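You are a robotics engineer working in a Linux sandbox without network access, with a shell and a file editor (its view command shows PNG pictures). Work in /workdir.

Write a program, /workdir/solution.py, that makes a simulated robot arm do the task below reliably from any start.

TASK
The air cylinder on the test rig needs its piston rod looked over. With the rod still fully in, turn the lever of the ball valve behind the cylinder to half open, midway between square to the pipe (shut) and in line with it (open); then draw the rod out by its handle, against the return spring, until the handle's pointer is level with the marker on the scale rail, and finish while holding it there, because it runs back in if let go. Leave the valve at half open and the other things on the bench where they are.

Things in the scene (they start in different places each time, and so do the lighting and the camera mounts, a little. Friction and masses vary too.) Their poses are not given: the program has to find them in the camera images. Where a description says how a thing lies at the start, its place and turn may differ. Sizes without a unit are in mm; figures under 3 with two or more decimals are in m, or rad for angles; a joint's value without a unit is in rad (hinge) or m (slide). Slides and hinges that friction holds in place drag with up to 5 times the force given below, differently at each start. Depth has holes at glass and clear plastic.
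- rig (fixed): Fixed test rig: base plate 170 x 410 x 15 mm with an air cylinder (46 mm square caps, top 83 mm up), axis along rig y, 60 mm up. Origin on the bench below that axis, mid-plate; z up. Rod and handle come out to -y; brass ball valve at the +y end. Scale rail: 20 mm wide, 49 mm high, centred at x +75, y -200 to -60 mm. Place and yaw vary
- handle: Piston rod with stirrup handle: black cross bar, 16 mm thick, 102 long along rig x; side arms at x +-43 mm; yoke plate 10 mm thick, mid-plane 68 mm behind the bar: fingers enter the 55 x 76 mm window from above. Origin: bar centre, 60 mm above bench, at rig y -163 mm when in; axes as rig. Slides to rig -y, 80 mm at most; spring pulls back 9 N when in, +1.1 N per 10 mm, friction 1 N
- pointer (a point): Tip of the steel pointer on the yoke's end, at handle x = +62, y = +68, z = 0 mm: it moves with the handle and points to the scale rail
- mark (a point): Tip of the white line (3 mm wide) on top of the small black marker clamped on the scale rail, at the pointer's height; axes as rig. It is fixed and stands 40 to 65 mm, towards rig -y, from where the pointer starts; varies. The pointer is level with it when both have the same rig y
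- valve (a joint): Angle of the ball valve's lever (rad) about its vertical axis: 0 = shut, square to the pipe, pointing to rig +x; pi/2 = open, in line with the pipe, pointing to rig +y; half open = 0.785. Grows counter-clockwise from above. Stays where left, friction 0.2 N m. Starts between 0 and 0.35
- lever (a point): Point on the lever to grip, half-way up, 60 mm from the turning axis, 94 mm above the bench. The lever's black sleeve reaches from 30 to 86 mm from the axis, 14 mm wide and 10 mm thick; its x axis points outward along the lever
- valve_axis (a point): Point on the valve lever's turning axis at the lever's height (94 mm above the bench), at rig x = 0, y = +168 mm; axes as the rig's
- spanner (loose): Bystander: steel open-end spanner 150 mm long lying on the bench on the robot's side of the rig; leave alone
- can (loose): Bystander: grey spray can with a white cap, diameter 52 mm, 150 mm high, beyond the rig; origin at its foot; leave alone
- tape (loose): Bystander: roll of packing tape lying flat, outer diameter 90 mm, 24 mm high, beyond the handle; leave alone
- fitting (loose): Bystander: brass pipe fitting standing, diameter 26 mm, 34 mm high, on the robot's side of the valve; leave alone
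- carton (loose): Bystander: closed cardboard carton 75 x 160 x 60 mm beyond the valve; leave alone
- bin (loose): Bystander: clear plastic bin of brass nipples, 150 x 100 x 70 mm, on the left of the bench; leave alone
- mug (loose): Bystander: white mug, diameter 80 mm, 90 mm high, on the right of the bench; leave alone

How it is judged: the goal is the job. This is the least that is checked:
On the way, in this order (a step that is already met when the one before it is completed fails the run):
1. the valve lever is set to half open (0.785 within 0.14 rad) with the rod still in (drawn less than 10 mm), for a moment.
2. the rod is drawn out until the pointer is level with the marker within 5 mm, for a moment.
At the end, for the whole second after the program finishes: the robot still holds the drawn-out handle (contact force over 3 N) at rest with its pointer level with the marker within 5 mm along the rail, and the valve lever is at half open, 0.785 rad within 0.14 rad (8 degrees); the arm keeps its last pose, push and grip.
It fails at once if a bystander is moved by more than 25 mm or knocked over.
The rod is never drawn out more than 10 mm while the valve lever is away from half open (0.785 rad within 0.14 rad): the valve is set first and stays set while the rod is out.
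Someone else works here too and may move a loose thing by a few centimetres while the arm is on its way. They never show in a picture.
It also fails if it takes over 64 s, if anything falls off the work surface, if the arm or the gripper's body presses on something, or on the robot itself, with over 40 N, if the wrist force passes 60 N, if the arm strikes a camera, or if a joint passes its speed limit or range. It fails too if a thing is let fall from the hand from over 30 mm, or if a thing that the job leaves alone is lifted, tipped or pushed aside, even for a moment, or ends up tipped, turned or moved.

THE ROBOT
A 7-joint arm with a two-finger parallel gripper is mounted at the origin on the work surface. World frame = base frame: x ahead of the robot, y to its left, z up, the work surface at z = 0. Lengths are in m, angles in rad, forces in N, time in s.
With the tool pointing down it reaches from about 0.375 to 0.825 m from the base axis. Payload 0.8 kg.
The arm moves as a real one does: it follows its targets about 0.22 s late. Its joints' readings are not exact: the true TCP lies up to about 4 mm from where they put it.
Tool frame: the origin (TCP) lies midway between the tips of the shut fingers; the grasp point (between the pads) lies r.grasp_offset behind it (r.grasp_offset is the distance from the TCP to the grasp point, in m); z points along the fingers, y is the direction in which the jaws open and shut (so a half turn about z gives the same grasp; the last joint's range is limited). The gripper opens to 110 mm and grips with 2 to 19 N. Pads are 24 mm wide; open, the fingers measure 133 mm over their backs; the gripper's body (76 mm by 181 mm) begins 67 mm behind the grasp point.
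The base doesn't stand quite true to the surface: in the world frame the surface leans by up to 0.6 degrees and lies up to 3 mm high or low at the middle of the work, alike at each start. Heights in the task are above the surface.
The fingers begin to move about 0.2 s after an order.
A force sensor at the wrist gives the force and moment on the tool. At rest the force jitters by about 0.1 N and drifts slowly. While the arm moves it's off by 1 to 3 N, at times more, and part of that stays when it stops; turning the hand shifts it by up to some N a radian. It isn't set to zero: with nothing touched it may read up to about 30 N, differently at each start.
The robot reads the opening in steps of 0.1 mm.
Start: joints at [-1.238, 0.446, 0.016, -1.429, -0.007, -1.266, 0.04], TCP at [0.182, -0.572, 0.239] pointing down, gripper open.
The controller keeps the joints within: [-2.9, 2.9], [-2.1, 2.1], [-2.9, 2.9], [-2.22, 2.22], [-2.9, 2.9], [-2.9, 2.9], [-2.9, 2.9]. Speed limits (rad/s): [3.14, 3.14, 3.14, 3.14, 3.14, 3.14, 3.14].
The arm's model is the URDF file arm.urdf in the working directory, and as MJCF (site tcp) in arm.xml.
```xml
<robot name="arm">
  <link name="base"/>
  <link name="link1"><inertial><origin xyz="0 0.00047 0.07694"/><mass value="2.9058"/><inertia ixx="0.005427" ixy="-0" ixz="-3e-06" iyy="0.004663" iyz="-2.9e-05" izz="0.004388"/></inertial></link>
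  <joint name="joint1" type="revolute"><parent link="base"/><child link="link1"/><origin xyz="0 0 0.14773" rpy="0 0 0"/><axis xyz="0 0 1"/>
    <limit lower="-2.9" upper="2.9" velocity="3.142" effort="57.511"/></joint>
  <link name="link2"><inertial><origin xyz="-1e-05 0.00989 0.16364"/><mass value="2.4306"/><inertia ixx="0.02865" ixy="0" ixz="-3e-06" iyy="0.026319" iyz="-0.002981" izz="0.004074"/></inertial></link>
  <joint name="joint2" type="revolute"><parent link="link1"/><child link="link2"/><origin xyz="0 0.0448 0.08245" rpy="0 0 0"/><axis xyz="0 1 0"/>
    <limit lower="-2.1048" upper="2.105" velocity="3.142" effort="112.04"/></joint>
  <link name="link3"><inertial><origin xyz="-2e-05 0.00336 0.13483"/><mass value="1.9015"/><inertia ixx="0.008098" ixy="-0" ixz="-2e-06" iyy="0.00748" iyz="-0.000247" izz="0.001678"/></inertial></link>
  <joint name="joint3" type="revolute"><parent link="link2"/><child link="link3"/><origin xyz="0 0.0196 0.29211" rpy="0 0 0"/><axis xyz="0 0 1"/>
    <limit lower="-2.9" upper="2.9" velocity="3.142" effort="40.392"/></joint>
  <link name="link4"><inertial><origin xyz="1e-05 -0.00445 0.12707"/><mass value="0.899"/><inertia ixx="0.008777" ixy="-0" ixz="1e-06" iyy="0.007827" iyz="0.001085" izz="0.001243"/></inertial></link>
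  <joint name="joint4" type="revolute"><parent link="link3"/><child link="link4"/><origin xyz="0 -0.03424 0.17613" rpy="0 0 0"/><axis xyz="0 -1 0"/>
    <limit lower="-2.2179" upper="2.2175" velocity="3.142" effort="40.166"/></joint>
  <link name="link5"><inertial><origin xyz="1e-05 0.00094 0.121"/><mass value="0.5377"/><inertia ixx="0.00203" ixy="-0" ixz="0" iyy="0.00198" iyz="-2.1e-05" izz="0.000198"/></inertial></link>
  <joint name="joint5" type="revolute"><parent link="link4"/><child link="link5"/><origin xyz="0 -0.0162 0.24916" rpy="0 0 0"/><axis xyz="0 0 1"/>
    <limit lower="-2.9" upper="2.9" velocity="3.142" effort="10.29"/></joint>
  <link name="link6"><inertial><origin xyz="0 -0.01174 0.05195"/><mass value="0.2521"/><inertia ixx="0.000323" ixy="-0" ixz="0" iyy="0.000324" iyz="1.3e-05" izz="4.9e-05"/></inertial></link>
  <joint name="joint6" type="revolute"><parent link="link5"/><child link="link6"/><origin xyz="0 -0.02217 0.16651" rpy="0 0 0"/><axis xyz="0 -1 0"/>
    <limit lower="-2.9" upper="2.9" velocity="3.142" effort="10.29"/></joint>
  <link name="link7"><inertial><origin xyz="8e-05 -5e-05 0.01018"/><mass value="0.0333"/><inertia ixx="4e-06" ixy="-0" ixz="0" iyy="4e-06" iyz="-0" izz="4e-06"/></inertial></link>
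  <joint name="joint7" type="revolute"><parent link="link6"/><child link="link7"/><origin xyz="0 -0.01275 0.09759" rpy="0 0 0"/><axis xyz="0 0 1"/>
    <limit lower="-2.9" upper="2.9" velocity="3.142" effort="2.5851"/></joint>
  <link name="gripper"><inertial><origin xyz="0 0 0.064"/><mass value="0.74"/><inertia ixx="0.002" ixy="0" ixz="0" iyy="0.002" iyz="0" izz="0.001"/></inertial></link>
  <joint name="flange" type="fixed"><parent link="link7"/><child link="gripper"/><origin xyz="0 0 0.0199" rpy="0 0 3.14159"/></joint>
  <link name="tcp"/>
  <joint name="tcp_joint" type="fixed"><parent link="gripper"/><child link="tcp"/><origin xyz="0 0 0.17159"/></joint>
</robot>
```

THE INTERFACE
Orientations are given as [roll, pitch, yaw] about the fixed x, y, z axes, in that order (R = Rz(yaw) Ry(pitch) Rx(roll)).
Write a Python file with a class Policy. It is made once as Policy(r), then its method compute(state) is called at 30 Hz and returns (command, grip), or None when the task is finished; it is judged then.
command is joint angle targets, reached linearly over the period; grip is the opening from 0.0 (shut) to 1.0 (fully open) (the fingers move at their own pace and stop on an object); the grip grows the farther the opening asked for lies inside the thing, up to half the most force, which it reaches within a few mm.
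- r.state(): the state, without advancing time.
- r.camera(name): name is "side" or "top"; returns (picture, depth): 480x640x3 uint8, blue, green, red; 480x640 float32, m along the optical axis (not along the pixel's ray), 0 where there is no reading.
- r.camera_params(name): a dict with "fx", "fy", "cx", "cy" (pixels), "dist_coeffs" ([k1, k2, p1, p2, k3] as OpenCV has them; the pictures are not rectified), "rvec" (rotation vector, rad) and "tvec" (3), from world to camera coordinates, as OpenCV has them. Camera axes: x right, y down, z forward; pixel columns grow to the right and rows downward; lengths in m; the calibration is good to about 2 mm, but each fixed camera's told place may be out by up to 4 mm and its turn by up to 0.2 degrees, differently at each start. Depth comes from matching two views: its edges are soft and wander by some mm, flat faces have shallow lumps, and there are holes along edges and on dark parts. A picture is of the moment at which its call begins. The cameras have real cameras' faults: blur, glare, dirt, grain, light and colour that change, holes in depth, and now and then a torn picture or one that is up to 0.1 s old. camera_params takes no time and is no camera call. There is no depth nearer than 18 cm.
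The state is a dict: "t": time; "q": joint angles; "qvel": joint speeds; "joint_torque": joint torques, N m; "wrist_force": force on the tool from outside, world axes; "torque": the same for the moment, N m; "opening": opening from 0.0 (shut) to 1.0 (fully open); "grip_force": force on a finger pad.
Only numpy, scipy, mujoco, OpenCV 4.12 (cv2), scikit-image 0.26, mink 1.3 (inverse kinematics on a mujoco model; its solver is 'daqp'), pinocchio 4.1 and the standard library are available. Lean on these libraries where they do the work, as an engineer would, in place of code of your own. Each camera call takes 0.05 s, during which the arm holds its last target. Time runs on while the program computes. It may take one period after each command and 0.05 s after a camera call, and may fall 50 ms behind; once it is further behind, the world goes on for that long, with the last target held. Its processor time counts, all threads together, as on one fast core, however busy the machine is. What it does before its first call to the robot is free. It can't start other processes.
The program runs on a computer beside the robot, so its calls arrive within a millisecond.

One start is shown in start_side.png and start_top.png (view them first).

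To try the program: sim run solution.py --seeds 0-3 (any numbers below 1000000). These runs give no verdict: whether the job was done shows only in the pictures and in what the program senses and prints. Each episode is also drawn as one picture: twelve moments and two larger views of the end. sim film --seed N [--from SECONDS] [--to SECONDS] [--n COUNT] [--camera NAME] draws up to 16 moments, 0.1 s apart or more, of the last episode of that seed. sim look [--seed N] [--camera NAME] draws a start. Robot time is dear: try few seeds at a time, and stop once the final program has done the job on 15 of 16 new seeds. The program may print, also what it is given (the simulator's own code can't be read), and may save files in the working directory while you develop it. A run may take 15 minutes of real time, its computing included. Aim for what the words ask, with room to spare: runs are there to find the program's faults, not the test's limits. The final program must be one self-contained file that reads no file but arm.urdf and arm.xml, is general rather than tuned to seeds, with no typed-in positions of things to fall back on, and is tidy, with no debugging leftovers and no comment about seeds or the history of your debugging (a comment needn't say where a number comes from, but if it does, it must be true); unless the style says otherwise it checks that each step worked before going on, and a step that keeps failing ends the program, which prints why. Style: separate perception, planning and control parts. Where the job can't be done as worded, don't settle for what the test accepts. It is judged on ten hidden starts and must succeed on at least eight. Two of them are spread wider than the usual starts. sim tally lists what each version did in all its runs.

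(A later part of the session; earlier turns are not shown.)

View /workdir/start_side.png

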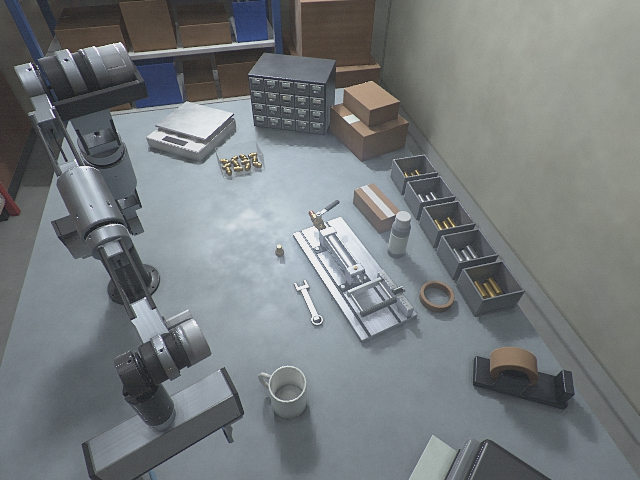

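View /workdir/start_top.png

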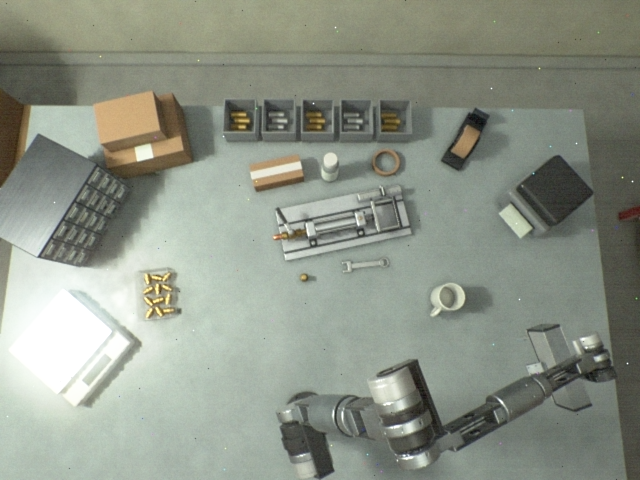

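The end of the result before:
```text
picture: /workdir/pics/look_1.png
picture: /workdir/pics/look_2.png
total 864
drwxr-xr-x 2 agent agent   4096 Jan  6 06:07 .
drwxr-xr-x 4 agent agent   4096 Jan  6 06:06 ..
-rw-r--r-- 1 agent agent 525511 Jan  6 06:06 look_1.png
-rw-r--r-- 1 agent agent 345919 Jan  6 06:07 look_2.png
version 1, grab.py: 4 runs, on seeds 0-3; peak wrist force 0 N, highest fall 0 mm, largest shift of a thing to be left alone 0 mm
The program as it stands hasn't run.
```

```bash
cd /workdir; cat > per.py <<'E'
import numpy as np, cv2
from scipy import ndimage, optimize
class Camera:
    def __init__(s,p):
        s.K=np.array([[p['fx'],0,p['cx']],[0,p['fy'],p['cy']],[0,0,1.]]);s.dist=np.asarray(p['dist_coeffs'],float)
        s.R=cv2.Rodrigues(np.asarray(p['rvec'],float))[0];s.t=np.asarray(p['tvec'],float);s.pos=-s.R.T@s.t
        uv=np.stack(np.meshgrid(np.arange(640.),np.arange(480.)),-1).reshape(-1,1,2)
        xy=cv2.undistortPoints(uv,s.K,s.dist).reshape(480,640,2)
        s.rays=np.dstack([xy,np.ones((480,640))])@s.R
    def project(s,P):
        c=P@s.R.T+s.t;x=c[...,0]/c[...,2];y=c[...,1]/c[...,2];r=x*x+y*y
        k1,k2,p1,p2,k3=s.dist;g=1+r*(k1+r*(k2+r*k3))
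        return np.stack([s.K[0,0]*(x*g+2*p1*x*y+p2*(r+2*x*x))+s.K[0,2],s.K[1,1]*(y*g+p1*(r+2*y*y)+2*p2*x*y)+s.K[1,2]],-1)
    def cloud(s,D):
        return (s.pos+s.rays*D[...,None])[D>0]
def rot(a): return np.array([[np.cos(a),-np.sin(a),0],[np.sin(a),np.cos(a),0],[0,0,1]])
def world(pose,P): return np.asarray(P)@rot(pose[3]).T+pose[:3]
BOXES=[(-.085,.085,-.205,.205,.015),(-.023,.023,-.06,.115,.08),(-.01,.01,.115,.21,.07),(.065,.085,-.2,-.06,.049),
 (-.051,.051,-.171,-.155,.062),(-.051,.051,-.1,-.09,.065),(-.047,-.039,-.163,-.095,.055),(.039,.047,-.163,-.095,.055)]
def rig_height(x,y):
    h=np.zeros_like(x)
    for a,b,c,d,z in BOXES: h=np.where((x>=a)&(x<=b)&(y>=c)&(y<=d),np.maximum(h,z),h)
    return h
def level(P):
    P=P[(P[:,0]>.2)&(P[:,0]<.95)&(abs(P[:,1])<.5)&(P[:,2]<.13)&(P[:,2]>-.04)]
    A=np.c_[P[:,:2],np.ones(len(P))];c=np.array([0,0,np.median(P[:,2])])
    for tol in(.012,.008,.006):
        k=abs(P[:,2]-A@c)<tol;c=np.linalg.lstsq(A[k],P[k,2],rcond=None)[0]
    return np.c_[P[:,:2],P[:,2]-A@c],c
def coarse(P):
    g=.005;ix=((P[:,0]-.2)/g).astype(int);iy=((P[:,1]+.5)/g).astype(int)
    H=np.full((150,200),-1,np.float32);np.maximum.at(H,(ix,iy),P[:,2].astype(np.float32))
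    H=H[tuple(ndimage.distance_transform_edt(H<-.5,return_distances=False,return_indices=True))]
    H=np.pad(cv2.GaussianBlur(np.clip(H,0,.09),(0,0),1),20)
    X,Y=np.meshgrid(np.arange(-48,49)*g,np.arange(-48,49)*g,indexing='ij');best=(-1,)
    for a in np.arange(-np.pi,np.pi,.05):
        x=np.cos(a)*X+np.sin(a)*Y;y=-np.sin(a)*X+np.cos(a)*Y
        T=cv2.GaussianBlur(rig_height(x,y).astype(np.float32),(0,0),1)
        M=((abs(x)<.105)&(abs(y)<.225)).astype(np.float32)
        T=(T-(T*M).sum()/M.sum())*M
        num=cv2.matchTemplate(H,T,cv2.TM_CCORR);s1=cv2.matchTemplate(H,M,cv2.TM_CCORR);s2=cv2.matchTemplate(H*H,M,cv2.TM_CCORR)
        S=num/np.sqrt((np.maximum(s2-s1*s1/M.sum(),0)+1e-3)*(T*T).sum())
        i,j=np.unravel_index(S.argmax(),S.shape)
        if S[i,j]>best[0]:best=(S[i,j],np.array([.2+(i+28.5)*g,-.5+(j+28.5)*g,0,a]))
    return best
def sample(cam,im,P):
    uv=cam.project(P).astype(np.float32)
    return cv2.remap(im,uv[...,0],uv[...,1],cv2.INTER_CUBIC)
def ortho(cam,im,pose,z,xr=(-.11,.12),yr=(-.23,.26),g=.0005):
    X,Y=np.meshgrid(np.arange(xr[1],xr[0],-g),np.arange(yr[1],yr[0],-g),indexing='ij')
    return sample(cam,im,world(pose,np.dstack([X,Y,X*0+z])))
E
cat > t1.py <<'E'
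from per import *
import pickle,time
rows=[]
for n in range(4):
    d=pickle.load(open(f'data/g{n}.pkl','rb'));row=[]
    for c in('top','side'):
        cam=Camera(d[c+'_p']);t=time.time()
        Ds=np.array([f[1] for f in d[c]]);ok=(Ds>0).all(0);print('temporal sd',np.median(Ds.std(0)[ok]),np.percentile(Ds.std(0)[ok],99),[round(float(f[0].mean()),1) for f in d[c]])
        P,pl=level(cam.cloud(d[c][0][1]));s,pose=coarse(P);print(n,c,s,pose.round(3),pl.round(4),pl@[.58,0,1],time.time()-t)
        im=np.median([f[0] for f in d[c]],0).astype(np.uint8)
        row.append(ortho(cam,im,pose,.06,g=.0006))
    rows.append(np.hstack(row))
cv2.imwrite('o.png',np.vstack(rows))
E
python3 t1.py
```

View /workdir/o.png

```text
temporal sd 0.0032750643 0.011982889 [138.3, 135.2, 146.2, 138.3, 140.1, 136.4]
0 top 0.867262 [0.462 0.027 0.    0.058] [-0.0053 -0.0091  0.0059] 0.002858164862737051 0.4782907962799072
temporal sd 0.0026187056 0.012939072 [94.6, 94.6, 94.6, 94.6, 94.6, 94.6]
0 side 0.85414296 [0.462 0.032 0.    0.058] [-0.0054 -0.0099  0.0006] -0.00255728045894291 0.3693392276763916
temporal sd 0.003201234 0.012619177 [134.5, 131.0, 136.0, 128.7, 133.1, 134.4]
1 top 0.88258725 [ 0.532  0.003  0.    -0.242] [ 0.0001 -0.007   0.0092] 0.009269973583443603 0.3441286087036133
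temporal sd 0.0025344123 0.0153356865 [111.1, 111.2, 111.1, 111.1, 111.1, 111.1]
1 side 0.8344609 [ 0.528  0.008  0.    -0.242] [-0.0008 -0.0064 -0.002 ] -0.002511869660991752 0.38007235527038574
temporal sd 0.003170937 0.012539627 [136.2, 145.7, 144.4, 135.8, 144.4, 142.2]
2 top 0.8836876 [ 0.518 -0.013  0.    -0.292] [-0.0036 -0.0059  0.0019] -0.00019275140971917624 0.3702061176300049
temporal sd 0.002526389 0.01409557 [119.0, 119.0, 119.0, 119.0, 119.0, 119.0]
2 side 0.87360007 [ 0.512 -0.008  0.    -0.292] [-0.0077 -0.0056  0.0072] 0.002759289259422512 0.39957404136657715
temporal sd 0.003254475 0.011967307 [152.7, 163.4, 169.4, 161.4, 169.4, 169.4]
3 top 0.8753644 [0.542 0.052 0.    0.258] [-0.0041 -0.0026  0.0087] 0.0063582554105721945 0.41588521003723145
temporal sd 0.0026376955 0.013023487 [126.1, 126.0, 125.7, 125.6, 125.8, 126.3]
3 side 0.83201766 [0.548 0.047 0.    0.258] [-0.0055 -0.0068  0.0036] 0.0004425181792260943 0.34809041023254395
```

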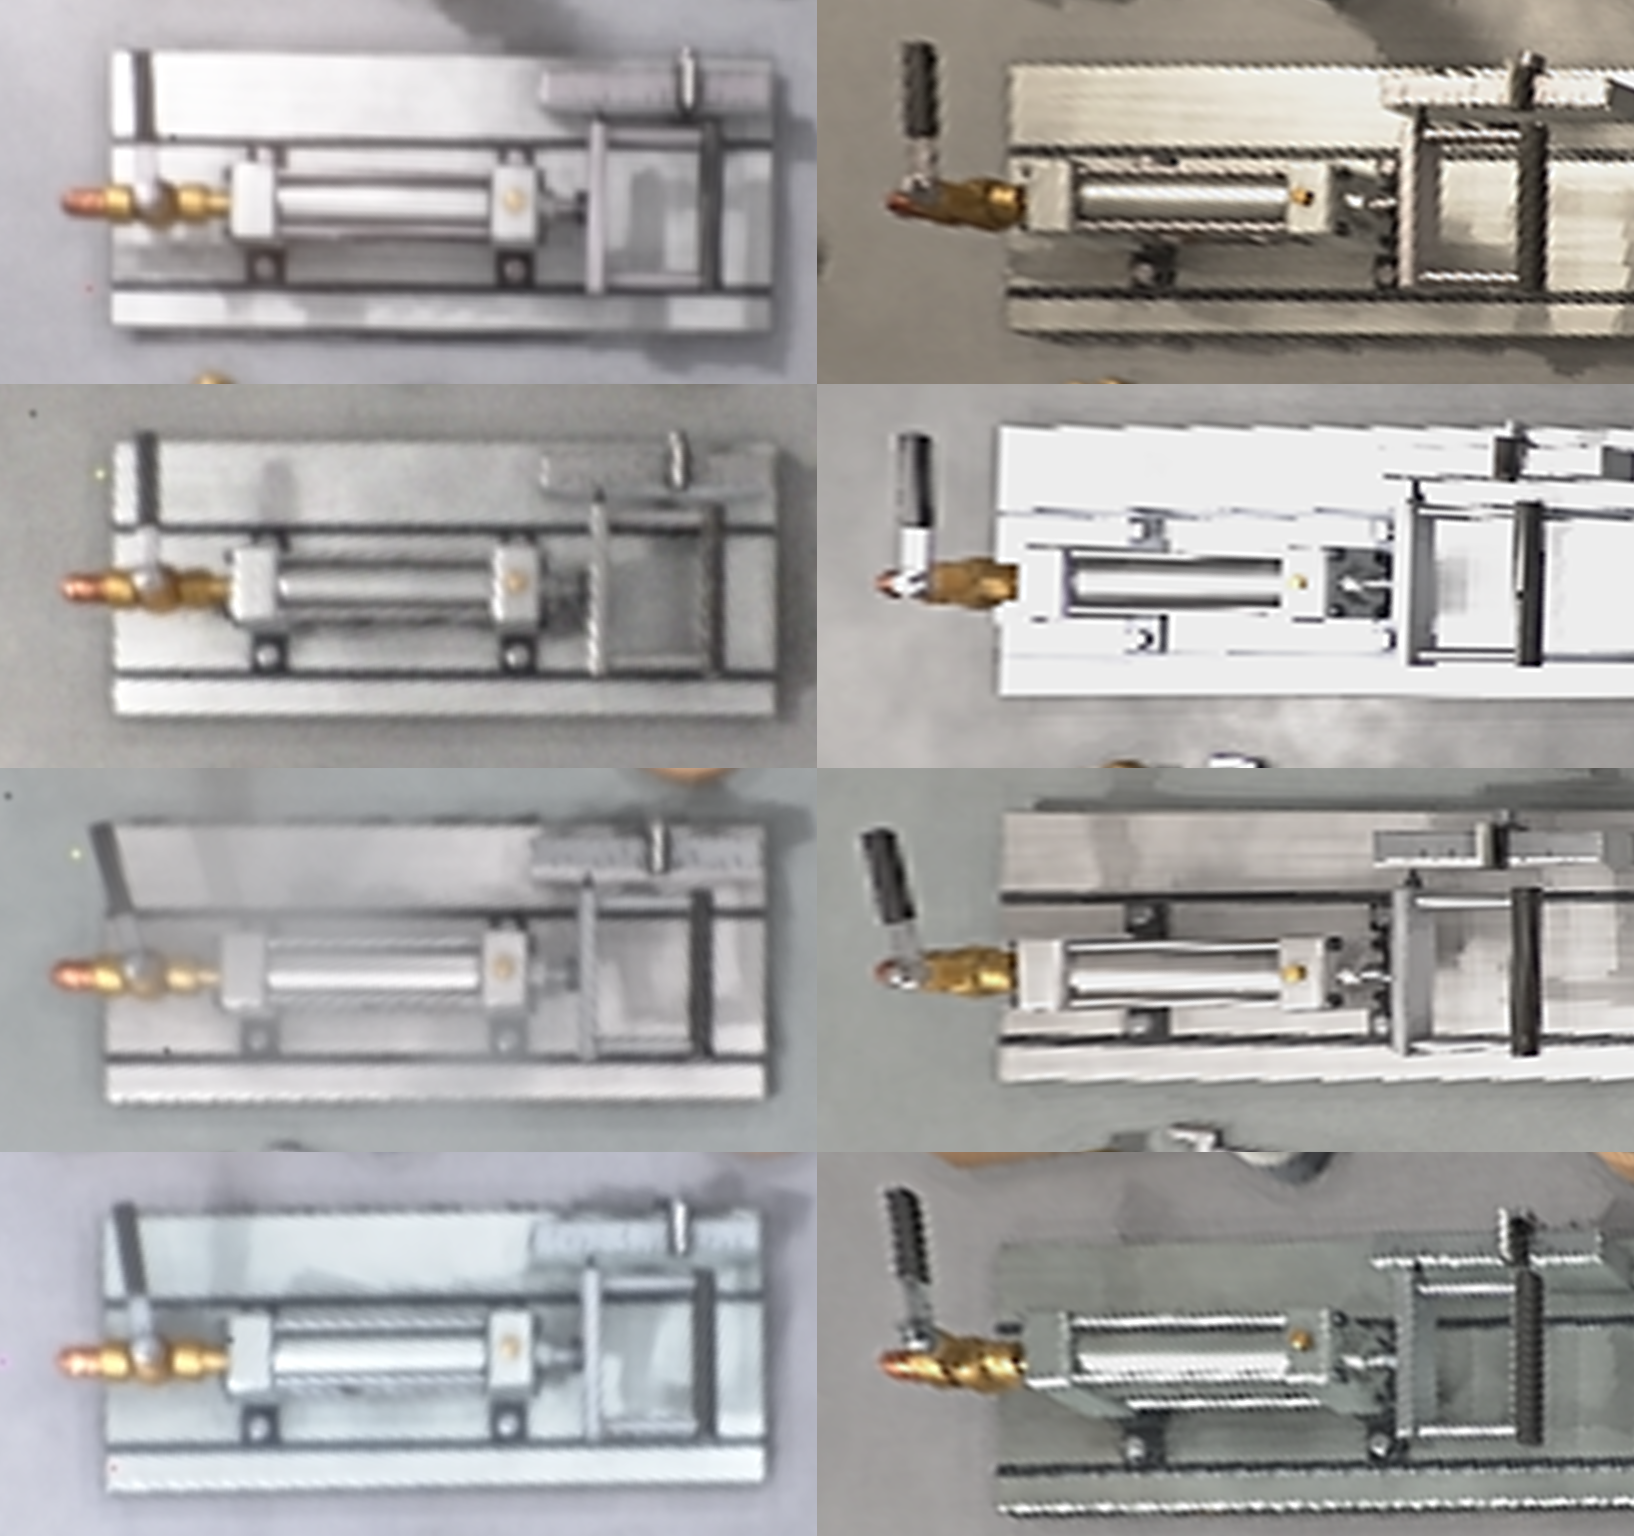

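```bash
cd /workdir; cat >> per.py <<'E'
def edges(spec):
    out=[]
    for ax,c,a,b,z in spec:
        t=np.arange(a,b,.003)
        out.append((np.c_[t*0+c,t,t*0+z] if ax==0 else np.c_[t,t*0+c,t*0+z],np.eye(3)[ax]))
    return out
E
cat > t2.py <<'E'
from per import *
import pickle,time
E0=[(0,s*.085,a,a+.1,.015) for s in(-1,1) for a in(-.2,-.1,0,.1)]+[(1,s*.205,a,a+.07,.015) for s in(-1,1) for a in(-.08,.01)]+[(1,y,-.04,.04,.06) for y in(-.171,-.155)]
def refine(cam,g,pose):
    E=edges(E0)
    def cost(d):
        p=pose+[d[0]*.001,d[1]*.001,0,d[2]*.005];s=0
        for P,n in E:
            v=sample(cam,g,world(p,np.stack([P+n*.002,P-n*.002])));s+=np.sqrt(abs((v[0]-v[1]).mean())+1)
        return -s
    b=min([optimize.minimize(cost,x0,method='Nelder-Mead',options=dict(initial_simplex=x0+np.vstack([np.zeros(3),2*np.eye(3)]),xatol=.05,fatol=.01)) for x0 in np.array([[0,0,0],[0,0,3],[0,0,-3],[3,0,0],[-3,0,0],[0,3,0],[0,-3,0.]])],key=lambda r:r.fun)
    return pose+[b.x[0]*.001,b.x[1]*.001,0,b.x[2]*.005]
acc={};rows=[]
for n in range(4):
    d=pickle.load(open(f'data/g{n}.pkl','rb'));row=[]
    for c in('top','side'):
        cam=Camera(d[c+'_p'])
        P,pl=level(cam.cloud(d[c][0][1]));s,pose=coarse(P)
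        im=np.median([f[0] for f in d[c]],0).astype(np.float32)
        p=refine(cam,im.mean(2),pose);print(n,c,pose.round(4),p.round(4))
        for z in(.015,.06,.083):acc.setdefault((c,z),[]).append(ortho(cam,im,p,z,xr=(-.1,.1),yr=(-.22,.24),g=.0005))
        row.append(ortho(cam,im,p,.06,xr=(0,.11),yr=(-.21,-.05),g=.0003))
    rows.append(np.hstack(row))
cv2.imwrite('o.png',np.vstack(rows))
def grid(i):
    i=i.copy();i[::20,::20]=(0,0,255);i[200,::4]=(255,0,0);i[::4,480]=(255,0,0);return i
cv2.imwrite('a.png',np.hstack([np.vstack([grid(np.mean(acc[c,z],0)) for z in(.015,.06,.083)]) for c in('top','side')]))
E
python3 t2.py
```

View /workdir/o.png

View /workdir/a.png

```text
0 top [0.4625 0.0275 0.     0.0584] [0.4634 0.0242 0.     0.0401]
0 side [0.4625 0.0325 0.     0.0584] [0.4736 0.027  0.     0.0488]
1 top [ 0.5325  0.0025  0.     -0.2416] [ 0.5428 -0.0048  0.     -0.2429]
1 side [ 0.5275  0.0075  0.     -0.2416] [ 5.414e-01 -4.000e-04  0.000e+00 -2.465e-01]
2 top [ 0.5175 -0.0125  0.     -0.2916] [ 0.5286 -0.0131  0.     -0.2866]
2 side [ 0.5125 -0.0075  0.     -0.2916] [ 0.5237 -0.0136  0.     -0.2895]
3 top [0.5425 0.0525 0.     0.2584] [0.5534 0.0559 0.     0.2724]
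3 side [0.5475 0.0475 0.     0.2584] [0.5569 0.0454 0.     0.2704]
[ WARN:0@17.434] global loadsave.cpp:1063 imwrite_ Unsupported depth image for selected encoder is fallbacked to CV_8U.
```

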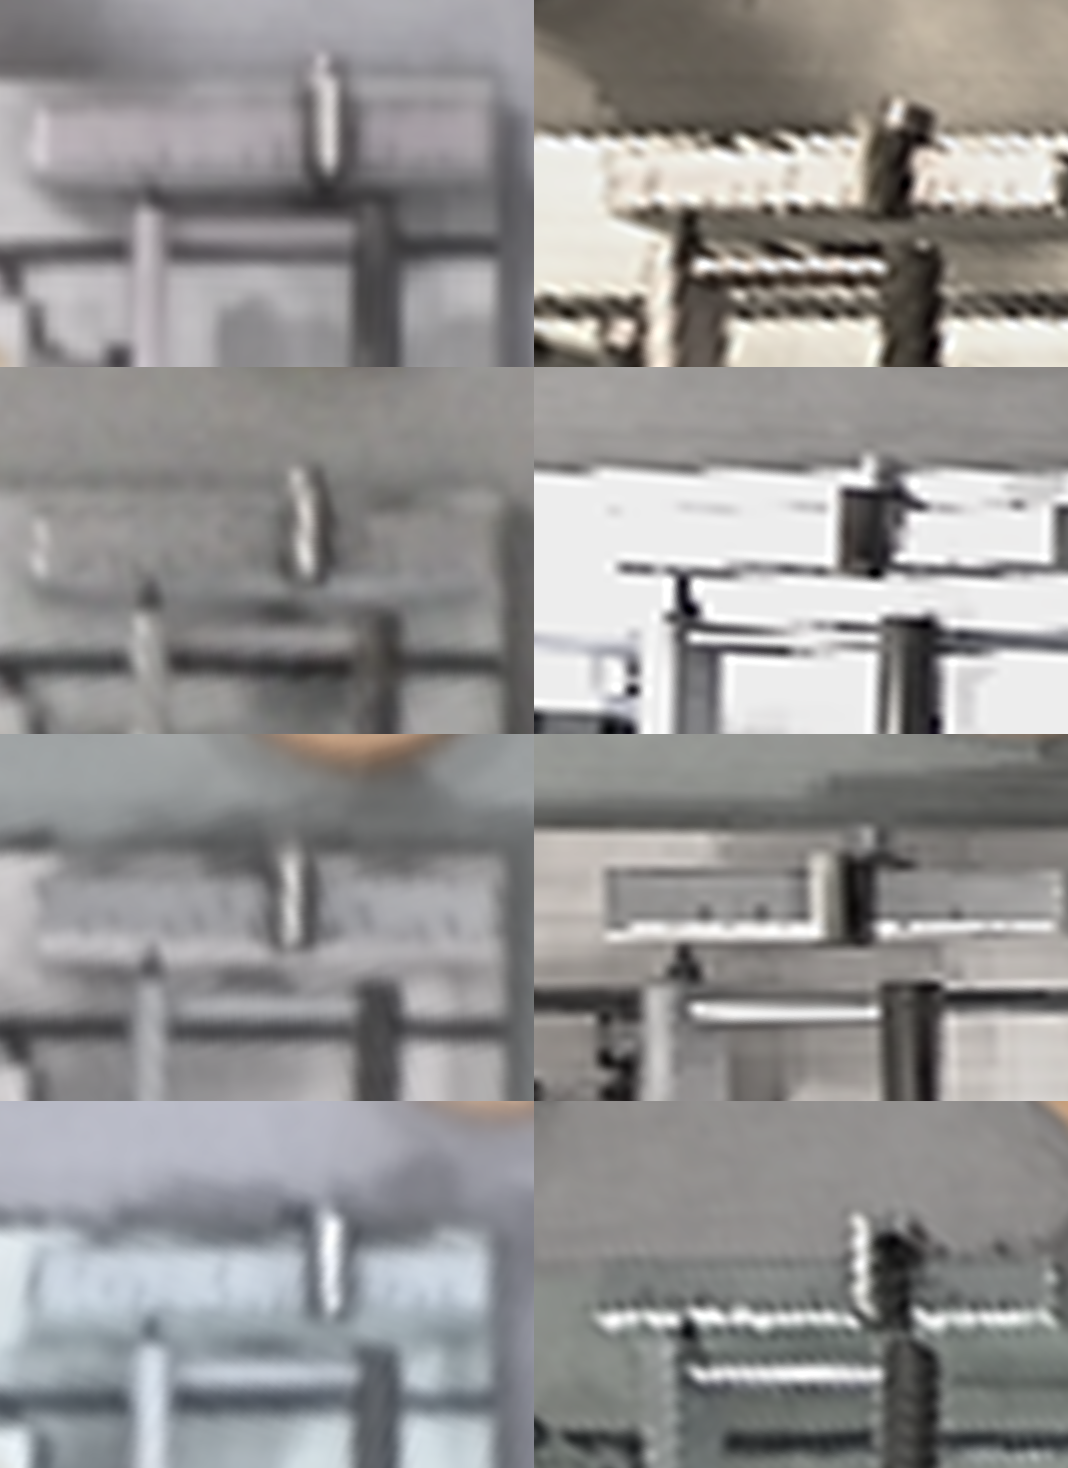

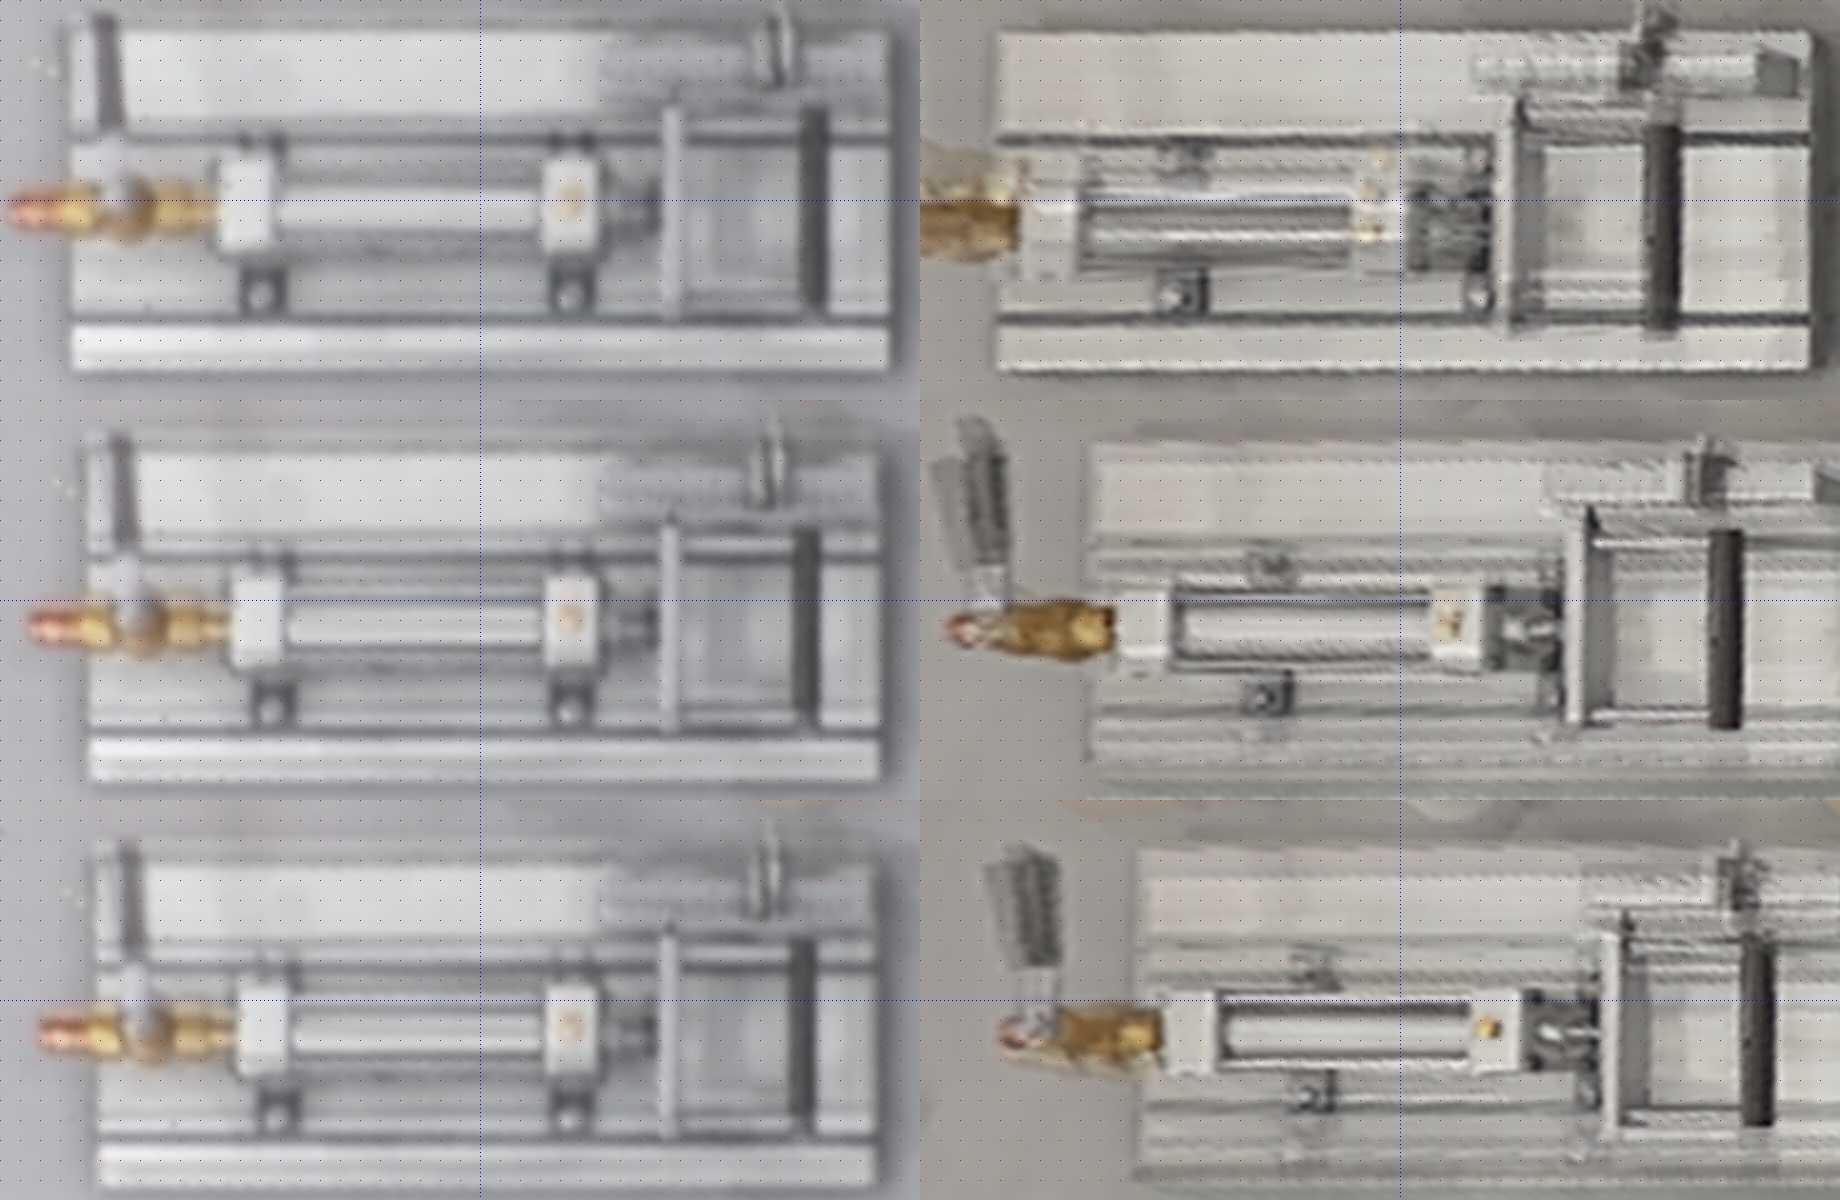

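```bash
cd /workdir; cat > solution.py <<'E'
"""Set the ball valve to half open, then draw the piston rod out to the marker and hold it.

Perception finds the rig, the lever and the marker in the two fixed cameras. Planning turns
places on the rig into tool poses and joint angles. Control follows them and watches the wrist
force. Policy runs the steps in order and checks each. Units are m, rad, N and s.
"""
from dataclasses import dataclass

import cv2
import mink
import mujoco
import numpy as np
from scipy import ndimage, optimize
from scipy.spatial.transform import Rotation

PERIOD = 1 / 30

# The rig's shape, in its own frame.
PLATE_X, PLATE_END, PLATE_TOP = (-0.070, 0.100), 0.205, 0.015
SLOT_X, SLOT_WIDTH = 0.045, 0.006
CAPS_Y, CAP_HALF_WIDTH, CAP_TOP = ((-0.060, -0.034), (0.093, 0.119)), 0.023, 0.083
ROD_Z = 0.060
BAR_Y, BAR_RADIUS, BAR_HALF_LENGTH = -0.163, 0.008, 0.051
POINTER_Y = BAR_Y + 0.068
RAIL_X, RAIL_Y, RAIL_TOP = (0.065, 0.085), (-0.200, -0.060), 0.049
MARKER_HALF_WIDTH = 0.006
VALVE_AXIS = np.array([0.0, 0.168, 0.094])
SLEEVE, SLEEVE_WIDTH = (0.030, 0.086), 0.014
HALF_OPEN = np.pi / 4
JAW_SPAN = 0.110


class StepFailed(Exception):
    """A step did not work; the message says why."""


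def rot_z(angle):
    return Rotation.from_euler("z", angle).as_matrix()


@dataclass
class RigPose:
    x: float
    y: float
    yaw: float

    def to_world(self, points):
        return np.asarray(points) @ rot_z(self.yaw).T + [self.x, self.y, 0.0]

    def shifted(self, dx, dy, dyaw):
        x, y, _ = self.to_world([dx, dy, 0.0])
        return RigPose(x, y, self.yaw + dyaw)


def lever_point(angle, radius):
    """Point on the lever's centre line, in the rig's frame; the arguments broadcast."""
    x, y = radius * np.cos(angle), radius * np.sin(angle)
    return VALVE_AXIS + np.stack([x, y, np.zeros_like(x)], axis=-1)


# ------------------------------------------------------------------------------ perception

def grid(xs, ys, z):
    """Points of a level grid, indexed [x, y]."""
    x, y = np.meshgrid(xs, ys, indexing="ij")
    return np.dstack([x, y, np.full_like(x, z)])


class View:
    """One camera. It keeps its own estimate of the rig's pose, so that the camera's mounting
    error drops out of all that it measures on the rig."""

    def __init__(self, robot, name):
        self.robot, self.name = robot, name
        p = robot.camera_params(name)
        self.matrix = np.array([[p["fx"], 0, p["cx"]], [0, p["fy"], p["cy"]], [0, 0, 1.0]])
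        self.dist, self.rvec, self.tvec = (np.asarray(p[k], float)
                                           for k in ("dist_coeffs", "rvec", "tvec"))
        self.rotation = cv2.Rodrigues(self.rvec)[0]
        self.gray = self.depth = self.rig = None

    def capture(self, count=5):
        """Take the median of a few frames, which drops grain and torn pictures."""
        frames = [self.robot.camera(self.name) for _ in range(count)]
        grays = [cv2.cvtColor(picture, cv2.COLOR_BGR2GRAY).astype(np.float32)
                 for picture, _ in frames]
        self.gray = np.median([g * (128 / max(g.mean(), 1.0)) for g in grays],
                              axis=0).astype(np.float32)
        self.depth = np.median([depth for _, depth in frames], axis=0)

    def cloud(self):
        """World points of the depth picture."""
        rows, cols = np.nonzero(self.depth)
        pixels = np.c_[cols, rows].astype(np.float32)[:, None]
        rays = cv2.undistortPoints(pixels, self.matrix, self.dist)[:, 0]
        local = np.c_[rays, np.ones(len(rays))] * self.depth[rows, cols, None]
        return (local - self.tvec) @ self.rotation

    def brightness(self, points, rig=None):
        """Grey values at points given in the rig's frame."""
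        world = (rig or self.rig).to_world(points).reshape(-1, 3)
        pixels = cv2.projectPoints(world, self.rvec, self.tvec, self.matrix, self.dist)[0][:, 0]
        values = ndimage.map_coordinates(self.gray, pixels.T[::-1], order=1, mode="nearest")
        return values.reshape(np.shape(points)[:-1])


CELL = 0.005
SEARCH_LOW, SEARCH_HIGH = np.array([0.20, -0.50]), np.array([0.95, 0.50])
RIG_BOXES = [  # x range, y range, top
    (PLATE_X, (-PLATE_END, PLATE_END), PLATE_TOP),
    ((-CAP_HALF_WIDTH, CAP_HALF_WIDTH), (CAPS_Y[0][0], CAPS_Y[1][1]), CAP_TOP),
    ((-0.010, 0.010), (CAPS_Y[1][1], 0.210), 0.070),
    (RAIL_X, RAIL_Y, RAIL_TOP),
    ((-BAR_HALF_LENGTH, BAR_HALF_LENGTH), (BAR_Y - BAR_RADIUS, BAR_Y + BAR_RADIUS), ROD_Z),
    ((-BAR_HALF_LENGTH, BAR_HALF_LENGTH), (POINTER_Y - 0.005, POINTER_Y + 0.005), ROD_Z),
    ((-0.047, -0.039), (BAR_Y, POINTER_Y), ROD_Z),
    ((0.039, 0.047), (BAR_Y, POINTER_Y), ROD_Z),
]


def height_map(cloud):
    """Heights above the bench over the search area, with holes filled from their neighbours."""
    inside = np.all((cloud[:, :2] > SEARCH_LOW) & (cloud[:, :2] < SEARCH_HIGH), axis=1)
    points = cloud[inside & (cloud[:, 2] > -0.04) & (cloud[:, 2] < 0.13)]
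    if len(points) < 5000:
        raise StepFailed("too few depth readings on the bench")
    basis = np.c_[points[:, :2], np.ones(len(points))]
    plane = np.array([0.0, 0.0, np.median(points[:, 2])])
    for tolerance in (0.012, 0.008, 0.006):
        on_bench = np.abs(points[:, 2] - basis @ plane) < tolerance
        plane = np.linalg.lstsq(basis[on_bench], points[on_bench, 2], rcond=None)[0]
    heights = np.full(np.ceil((SEARCH_HIGH - SEARCH_LOW) / CELL).astype(int) + 1, -1.0)
    cells = ((points[:, :2] - SEARCH_LOW) / CELL).astype(int)
    np.maximum.at(heights, tuple(cells.T), points[:, 2] - basis @ plane)
    nearest = ndimage.distance_transform_edt(heights < -0.5, return_distances=False,
                                             return_indices=True)
    return np.clip(heights[tuple(nearest)], 0.0, 0.09).astype(np.float32)


def match_rig(heights):
    """Rough pose: where the rig's height profile correlates best with the height map."""
    half, pad = 48, 20
    heights = np.pad(cv2.GaussianBlur(heights, (0, 0), 1), pad)
    offsets = np.arange(-half, half + 1) * CELL
    best_score, best_pose = 0.0, None
    for yaw in np.arange(-np.pi, np.pi, 0.05):
        x, y, _ = np.moveaxis(grid(offsets, offsets, 0.0) @ rot_z(yaw), -1, 0)
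        model = np.max([top * ((x >= xs[0]) & (x <= xs[1]) & (y >= ys[0]) & (y <= ys[1]))
                        for xs, ys, top in RIG_BOXES], axis=0).astype(np.float32)
        mask = (x > PLATE_X[0] - 0.02) & (x < PLATE_X[1] + 0.02) & (np.abs(y) < PLATE_END + 0.02)
        scores = cv2.matchTemplate(heights, cv2.GaussianBlur(model, (0, 0), 1),
                                   cv2.TM_CCOEFF_NORMED, mask=mask.astype(np.float32))
        scores[~(np.abs(scores) <= 1.0)] = 0.0
        cell = np.unravel_index(scores.argmax(), scores.shape)
        if scores[cell] > best_score:
            centre = SEARCH_LOW + (np.array(cell) + half - pad + 0.5) * CELL
            best_score, best_pose = scores[cell], RigPose(*centre, yaw)
    if best_score < 0.65:
        raise StepFailed(f"no rig in the depth picture (best match {best_score:.2f})")
    return best_pose


def rig_edges():
    """Pairs of points that straddle the rig's straight edges, indexed [side, edge, point], and
    for each edge the sign of its brightness step along its axis (0 if the light decides it)."""
    edges = []  # axis across the edge, place on that axis, span along the edge, height, sign
    for start in (-0.2, -0.1, 0.0, 0.1):
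        edges += [(0, x, (start, start + 0.1), PLATE_TOP, 0) for x in PLATE_X]
        edges += [(0, x + side * SLOT_WIDTH / 2, (start, start + 0.1), PLATE_TOP, side)
                  for x in (-SLOT_X, SLOT_X) for side in (-1, 1)]
    for side in (-1, 1):
        edges += [(1, side * PLATE_END, span, PLATE_TOP, 0)
                  for span in ((-0.065, -0.015), (0.02, 0.095))]
        edges += [(1, BAR_Y + side * BAR_RADIUS, span, ROD_Z, side)
                  for span in ((-0.036, 0.0), (0.0, 0.036))]
        edges += [(0, side * CAP_HALF_WIDTH, span, CAP_TOP, 0) for span in CAPS_Y]
    edges += [(1, y, (-0.02, 0.02), CAP_TOP, 0) for cap in CAPS_Y for y in cap]
    pairs = np.zeros((2, len(edges), 16, 3))
    for i, (axis, place, span, z, _) in enumerate(edges):
        pairs[:, i, :, axis] = [[place - 0.002], [place + 0.002]]
        pairs[:, i, :, 1 - axis] = np.linspace(*span, 16)
        pairs[:, i, :, 2] = z
    return pairs, np.array([edge[4] for edge in edges])


def refine_rig(view, rough):
    """Fine pose: the one near the rough pose that lays the rig's edges on the picture's."""
    pairs, signs = rig_edges()
    unit = np.array([0.001, 0.001, 0.005])

    def cost(shift):
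        low, high = view.brightness(pairs, rough.shifted(*shift * unit)).mean(axis=-1)
        step = np.where(signs == 0, np.abs(high - low), np.maximum(signs * (high - low), 0.0))
        return -np.sqrt(step + 2.0).sum()

    steps = np.arange(-7.5, 8.0, 2.5)
    starts = np.stack(np.meshgrid(steps, steps, steps), axis=-1).reshape(-1, 3)
    fits = [optimize.minimize(cost, start, method="Nelder-Mead", options={
                "initial_simplex": start + np.vstack([np.zeros(3), np.eye(3)]),
                "xatol": 0.1, "fatol": 0.05})
            for start in sorted(starts, key=cost)[:3]]
    return rough.shifted(*min(fits, key=lambda fit: fit.fun).x * unit)


def lever_scores(view, angles):
    """How much darker a sleeve at each angle is than what lies on both sides of it."""
    line = lever_point(angles[:, None], np.linspace(SLEEVE[0] + 0.005, SLEEVE[1] - 0.004, 14))
    across = np.stack([-np.sin(angles), np.cos(angles), 0 * angles], axis=-1)[:, None]

    def strip(*offsets):
        return np.mean([np.log(view.brightness(line + d * across) + 20) for d in offsets], axis=0)

    sleeve = strip(-0.006, -0.003, 0.0, 0.003, 0.006)
    left, right = strip(0.010, 0.013) - sleeve, strip(-0.010, -0.013) - sleeve
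    return (np.minimum(left, right) + (left + right) / 2).mean(axis=1) / 2


class Perception:
    def __init__(self, robot):
        self.top, self.side = View(robot, "top"), View(robot, "side")
        self.views = (self.top, self.side)

    def look(self):
        for view in self.views:
            view.capture()

    def locate_rig(self):
        """The rig's pose in the world, as the mean of what the two cameras find."""
        rough = match_rig(height_map(self.top.cloud()))
        for view in self.views:
            view.rig = refine_rig(view, rough)
        a, b = self.top.rig, self.side.rig
        return RigPose((a.x + b.x) / 2, (a.y + b.y) / 2, (a.yaw + b.yaw) / 2)

    def lever_angle(self):
        angles = np.arange(-0.3, 1.8, 0.01)
        scores = np.array([lever_scores(view, angles) for view in self.views])
        near = np.abs(angles - angles[scores.sum(axis=0).argmax()]) < 0.1
        peaks = angles[near][scores[:, near].argmax(axis=1)]
        contrast = scores[:, near].max(axis=1)
        print('lever', peaks, contrast)
        clear = contrast > 0.15
        if not clear.any():
            raise StepFailed("the valve lever can't be made out")
        return peaks[clear].mean()

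    def marker_travel(self):
        """How far the rod must come out: from the pointer's start to the marker's white line."""
        travels = np.arange(0.030, 0.076, 0.00025)
        line = grid(np.linspace(RAIL_X[0] + 0.002, RAIL_X[1], 10), POINTER_Y - travels, ROD_Z)

        def strip(dy):
            return self.top.brightness(line + [0, dy, 0]).mean(axis=0)

        ridge = strip(0.0) - (strip(-0.0045) + strip(0.0045)) / 2
        print('ridge', ridge.max())
        if ridge.max() < 10:
            raise StepFailed("the marker's white line can't be made out")
        return travels[ridge.argmax()]


# -------------------------------------------------------------------------------- planning

class Kinematics:
    """A tool pose is [x, y, z, heading]: the TCP, pointing down, with the jaws opening square to
    the heading."""

    def __init__(self, rest):
        self.model = mujoco.MjModel.from_xml_path("arm.xml")
        self.config = mink.Configuration(self.model)
        self.tool = mink.FrameTask("tcp", "site", position_cost=1.0, orientation_cost=0.5)
        self.posture = mink.PostureTask(self.model, cost=[0, 0, 0.02, 0, 0, 0, 0])
        self.posture.set_target(rest)
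        self.limits = [mink.ConfigurationLimit(self.model, min_distance_from_limits=0.03)]

    def forward(self, q):
        self.config.update(q)
        frame = self.config.get_transform_frame_to_world("tcp", "site")
        jaws = frame.rotation().as_matrix()[:, 1]
        return np.r_[frame.translation(), np.arctan2(-jaws[0], jaws[1])]

    def inverse(self, pose, q):
        """Joint angles for a tool pose, starting from q."""
        turn = mink.SO3.from_matrix(rot_z(pose[3]) @ np.diag([-1.0, 1.0, -1.0]))
        self.tool.set_target(mink.SE3.from_rotation_and_translation(turn, pose[:3]))
        self.config.update(q)
        for _ in range(20):
            step = mink.solve_ik(self.config, [self.tool, self.posture], 1.0, "daqp",
                                 damping=1e-6, limits=self.limits)
            self.config.integrate_inplace(step, 1.0)
            error = self.tool.compute_error(self.config)
            if np.linalg.norm(error[:3]) < 1e-4 and np.linalg.norm(error[3:]) < 2e-3:
                return self.config.q
        raise StepFailed(f"the tool can't reach {np.round(pose, 3)}")


def timed(path, duration):
    """Poses along path(0..1), one per period, starting and ending at rest."""
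    s = np.linspace(0, 1, max(int(duration / PERIOD), 2) + 1)[1:]
    return [path(u) for u in s ** 3 * (10 - 15 * s + 6 * s * s)]


def line(start, end, speed):
    length = np.linalg.norm(end[:3] - start[:3])
    return timed(lambda u: start + u * (end - start), 0.3 + length / speed)


def swing(start, end):
    """A move round the base, so that the tool stays within its ring of reach."""
    a, b = (np.r_[np.hypot(p[0], p[1]), np.arctan2(p[1], p[0]), p[2:]] for p in (start, end))

    def path(u):
        radius, bearing, z, heading = a + u * (b - a)
        return np.array([radius * np.cos(bearing), radius * np.sin(bearing), z, heading])

    return timed(path, 0.5 + np.max(np.abs(b - a) / [0.3, 0.65, 0.3, 0.8]))


class Planner:
    """Tool poses for the places on the rig."""
    CLEAR_Z = 0.20  # the fingertips pass over the tallest thing near the rig
    LEVER_RADIUS = 0.068
    BAR_X = -0.008

    def __init__(self, rig, grasp_offset):
        self.rig, self.grasp_offset = rig, grasp_offset
        self.outward = rig.to_world([0, -1, 0]) - rig.to_world([0, 0, 0])

    def grasp(self, point, angle):
        tcp = self.rig.to_world(point) - [0, 0, self.grasp_offset]
        return np.r_[tcp, self.rig.yaw + angle]

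    def on_lever(self, angle):
        return self.grasp(lever_point(angle, self.LEVER_RADIUS), angle)

    def on_bar(self, draw):
        return self.grasp([self.BAR_X, BAR_Y - draw, ROD_Z], 0.0)

    def above(self, pose):
        return np.r_[pose[:2], self.CLEAR_Z, pose[3]]

    def lookout(self):
        """Past the valve, where the arm hides the lever from neither camera."""
        x, y, _ = self.rig.to_world(VALVE_AXIS)
        bearing = np.arctan2(y, x) + 0.35
        return np.array([0.47 * np.cos(bearing), 0.47 * np.sin(bearing), self.CLEAR_Z + 0.02,
                         self.rig.yaw + HALF_OPEN])

    def lever_arc(self, start, end):
        return timed(lambda u: self.on_lever(start + u * (end - start)),
                     0.6 + abs(end - start) / 0.45)


# --------------------------------------------------------------------------------- control

class Arm:
    """Motions are generators that yield one (joint targets, grip) command per period."""

    def __init__(self, state):
        self.state = state
        self.q = np.array(state["q"])
        self.kinematics = Kinematics(self.q)
        self.pose = self.kinematics.forward(self.q)
        self.grip = 1.0

    def measured_pose(self):
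        return self.kinematics.forward(self.state["q"])

    def force(self):
        return np.array(self.state["wrist_force"])

    def opening(self):
        return self.state["opening"] * JAW_SPAN

    def hold(self, duration):
        for _ in range(round(duration / PERIOD)):
            yield self.q, self.grip

    def follow(self, poses, force_limit=np.inf):
        """Follow the poses; stop and return False if the wrist force changes too much."""
        before = self.force()
        for pose in poses:
            if np.linalg.norm(self.force() - before) > force_limit:
                return False
            self.q, self.pose = self.kinematics.inverse(pose, self.q), pose
            yield self.q, self.grip
        return True

    def move(self, pose, speed, force_limit=np.inf):
        return (yield from self.follow(line(self.pose, pose, speed), force_limit))

    def set_jaws(self, width):
        """Order an opening and wait until the fingers have stopped."""
        self.grip = width / JAW_SPAN
        yield from self.hold(0.4)
        for _ in range(20):
            before = self.opening()
            yield from self.hold(0.1)
            if abs(self.opening() - before) < 0.0003:
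                break


# ------------------------------------------------------------------------------------ task

class Policy:
    def __init__(self, r):
        self.r = r
        self.perception = Perception(r)
        self.arm = Arm(r.state())
        self.steps = self.job()

    def compute(self, state):
        self.arm.state = state
        try:
            return next(self.steps, None)
        except StepFailed as reason:
            print(f"Stopped: {reason}")
            return None

    def job(self):
        arm, per = self.arm, self.perception
        per.look()
        rig = per.locate_rig()
        angle, travel = per.lever_angle(), per.marker_travel()
        print(rig, per.top.rig, per.side.rig, angle, travel, arm.pose)
        plan = Planner(rig, self.r.grasp_offset)
        arm.grip = 0.046 / JAW_SPAN
        yield from arm.follow(swing(arm.pose, plan.above(plan.on_lever(angle))))
        yield from arm.hold(0.3)
        print((yield from arm.move(plan.on_lever(angle), 0.08, 12)))
        yield from arm.hold(0.4)
        yield from arm.set_jaws(0)
        print((yield from arm.follow(plan.lever_arc(angle, HALF_OPEN), 35)))
        yield from arm.hold(0.5)
        yield from arm.set_jaws(0.046)
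        yield from arm.move(plan.above(arm.pose), 0.15)
        yield from arm.follow(swing(arm.pose, plan.lookout()))
        yield from arm.hold(0.4)
        per.look()
        per.lever_angle()
        yield from arm.follow(swing(arm.pose, plan.above(plan.on_bar(0))))
        yield from arm.hold(0.3)
        print((yield from arm.move(plan.on_bar(0), 0.08, 12)))
        yield from arm.hold(0.4)
        yield from arm.set_jaws(0)
        per.look()
        print((yield from arm.move(plan.on_bar(travel), 0.02, 35)))
        yield from arm.hold(1.0)
        per.look()
E
cat > mkdev.sh <<'E'
cp solution.py dev.py; cat >> dev.py <<'F'

import pickle
class _R:
    def __init__(s,r): s._r=r; s.frames=[]; s.grasp_offset=r.grasp_offset
    def __getattr__(s,k): return getattr(s._r,k)
    def camera(s,n):
        f=s._r.camera(n); s.frames.append((n,s.t,f)); return f
_P=Policy
class Policy(_P):
    def __init__(s,r):
        s.log=[]; super().__init__(_R(r))
    def compute(s,st):
        s.r.t=st['t']
        out=super().compute(st)
        s.log.append((st,s.arm.pose.copy(),s.arm.q.copy(),s.arm.grip))
        if out is None:
            rig=s.perception.top.rig
            name='data/r_%d_%d.pkl'%(rig.x*1000,rig.y*1000) if rig else 'data/r_none.pkl'
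            print(name,st['t'])
            pickle.dump(dict(log=s.log,frames=s.r.frames,params={c:s.r.camera_params(c) for c in('top','side')}),open(name,'wb'))
        return out
F
E
cat > t3.py <<'E'
from solution import *
import pickle,time
class R:
    def __init__(s,d):s.d=d;s.i=0
    def camera_params(s,c):return s.d[c+'_p']
    def camera(s,c):s.i+=1;return s.d[c][s.i%6]
for n in range(4):
    d=pickle.load(open(f'data/g{n}.pkl','rb'));p=Perception(R(d));t=time.process_time();p.look();t1=time.process_time()
    p.locate_rig();print(p.top.rig,p.side.rig,p.lever_angle(),p.marker_travel(),t1-t,time.process_time()-t1,sep='\n ')
a=Arm(d['st']);print(a.pose);pl=Planner(p.top.rig,.0115);t=time.time()
for g in(pl.above(pl.on_lever(0)),pl.on_lever(0),pl.on_lever(.8),pl.lookout(),pl.on_bar(0)):
    Q=np.array([q for q,_ in a.follow(swing(a.pose,g))]);print(len(Q),Q[-1].round(2),abs(np.diff(Q,axis=0)).max()*30,time.time()-t)
E
python3 t3.py
```

```text
lever [ 0.05 -0.02] [0.51919466 0.6242461 ]
ridge 82.77084
RigPose(x=np.float64(0.45837529486240336), y=np.float64(0.02535197562152829), yaw=np.float64(0.0479208594910816))
 RigPose(x=np.float64(0.45852481539049644), y=np.float64(0.025680463050181915), yaw=np.float64(0.05035179159007942))
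 0.015000000000000291
 0.05575000000000002
 0.6017269729999999
 6.608813891
lever [ 0.01 -0.04] [0.58738226 0.51568204]
ridge 80.47388
RigPose(x=np.float64(0.5286861649552683), y=np.float64(-2.6415140347864092e-05), yaw=np.float64(-0.2444101792771765))
 RigPose(x=np.float64(0.526794620289449), y=np.float64(0.0036279871537138494), yaw=np.float64(-0.2465234560089633))
 -0.014999999999999736
 0.047500000000000014
 0.20706054000000051
 6.098752108999999
lever [0.26 0.21] [0.33719915 0.67476   ]
ridge 75.336075
RigPose(x=np.float64(0.5145159377077276), y=np.float64(-0.008685565895793597), yaw=np.float64(-0.28981126505117244))
 RigPose(x=np.float64(0.5098825273904396), y=np.float64(-0.00984541285201155), yaw=np.float64(-0.28860333642250263))
 0.2350000000000005
 0.04225000000000001
 0.10318047700000221
 5.7042520639999985
lever [0.13 0.08] [0.43696377 0.6675749 ]
ridge 71.354034
RigPose(x=np.float64(0.5393925802402608), y=np.float64(0.05209922018911975), yaw=np.float64(0.27124413224244026))
 RigPose(x=np.float64(0.5428069196072708), y=np.float64(0.041712118426032736), yaw=np.float64(0.27417861541200483))
 0.10500000000000037
 0.05400000000000002
 0.12724591799999985
 5.741903951999998
[ 0.18230647 -0.57127148  0.23775934  1.87956705]
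Traceback (most recent call last):
  File "/workdir/t3.py", line 12, in <module>
    Q=np.array([q for q,_ in a.follow(swing(a.pose,g))]);print(len(Q),Q[-1].round(2),abs(np.diff(Q,axis=0)).max()*30,time.time()-t)
                             ~~~~~~~~^^^^^^^^^^^^^^^^^
  File "/workdir/solution.py", line 385, in follow
    self.q, self.pose = self.kinematics.inverse(pose, self.q), pose
                        ~~~~~~~~~~~~~~~~~~~~~~~^^^^^^^^^^^^^^
  File "/workdir/solution.py", line 294, in inverse
    raise StepFailed(f"the tool can't reach {np.round(pose, 3)}")
solution.StepFailed: the tool can't reach [0.594 0.118 0.204 0.462]
```

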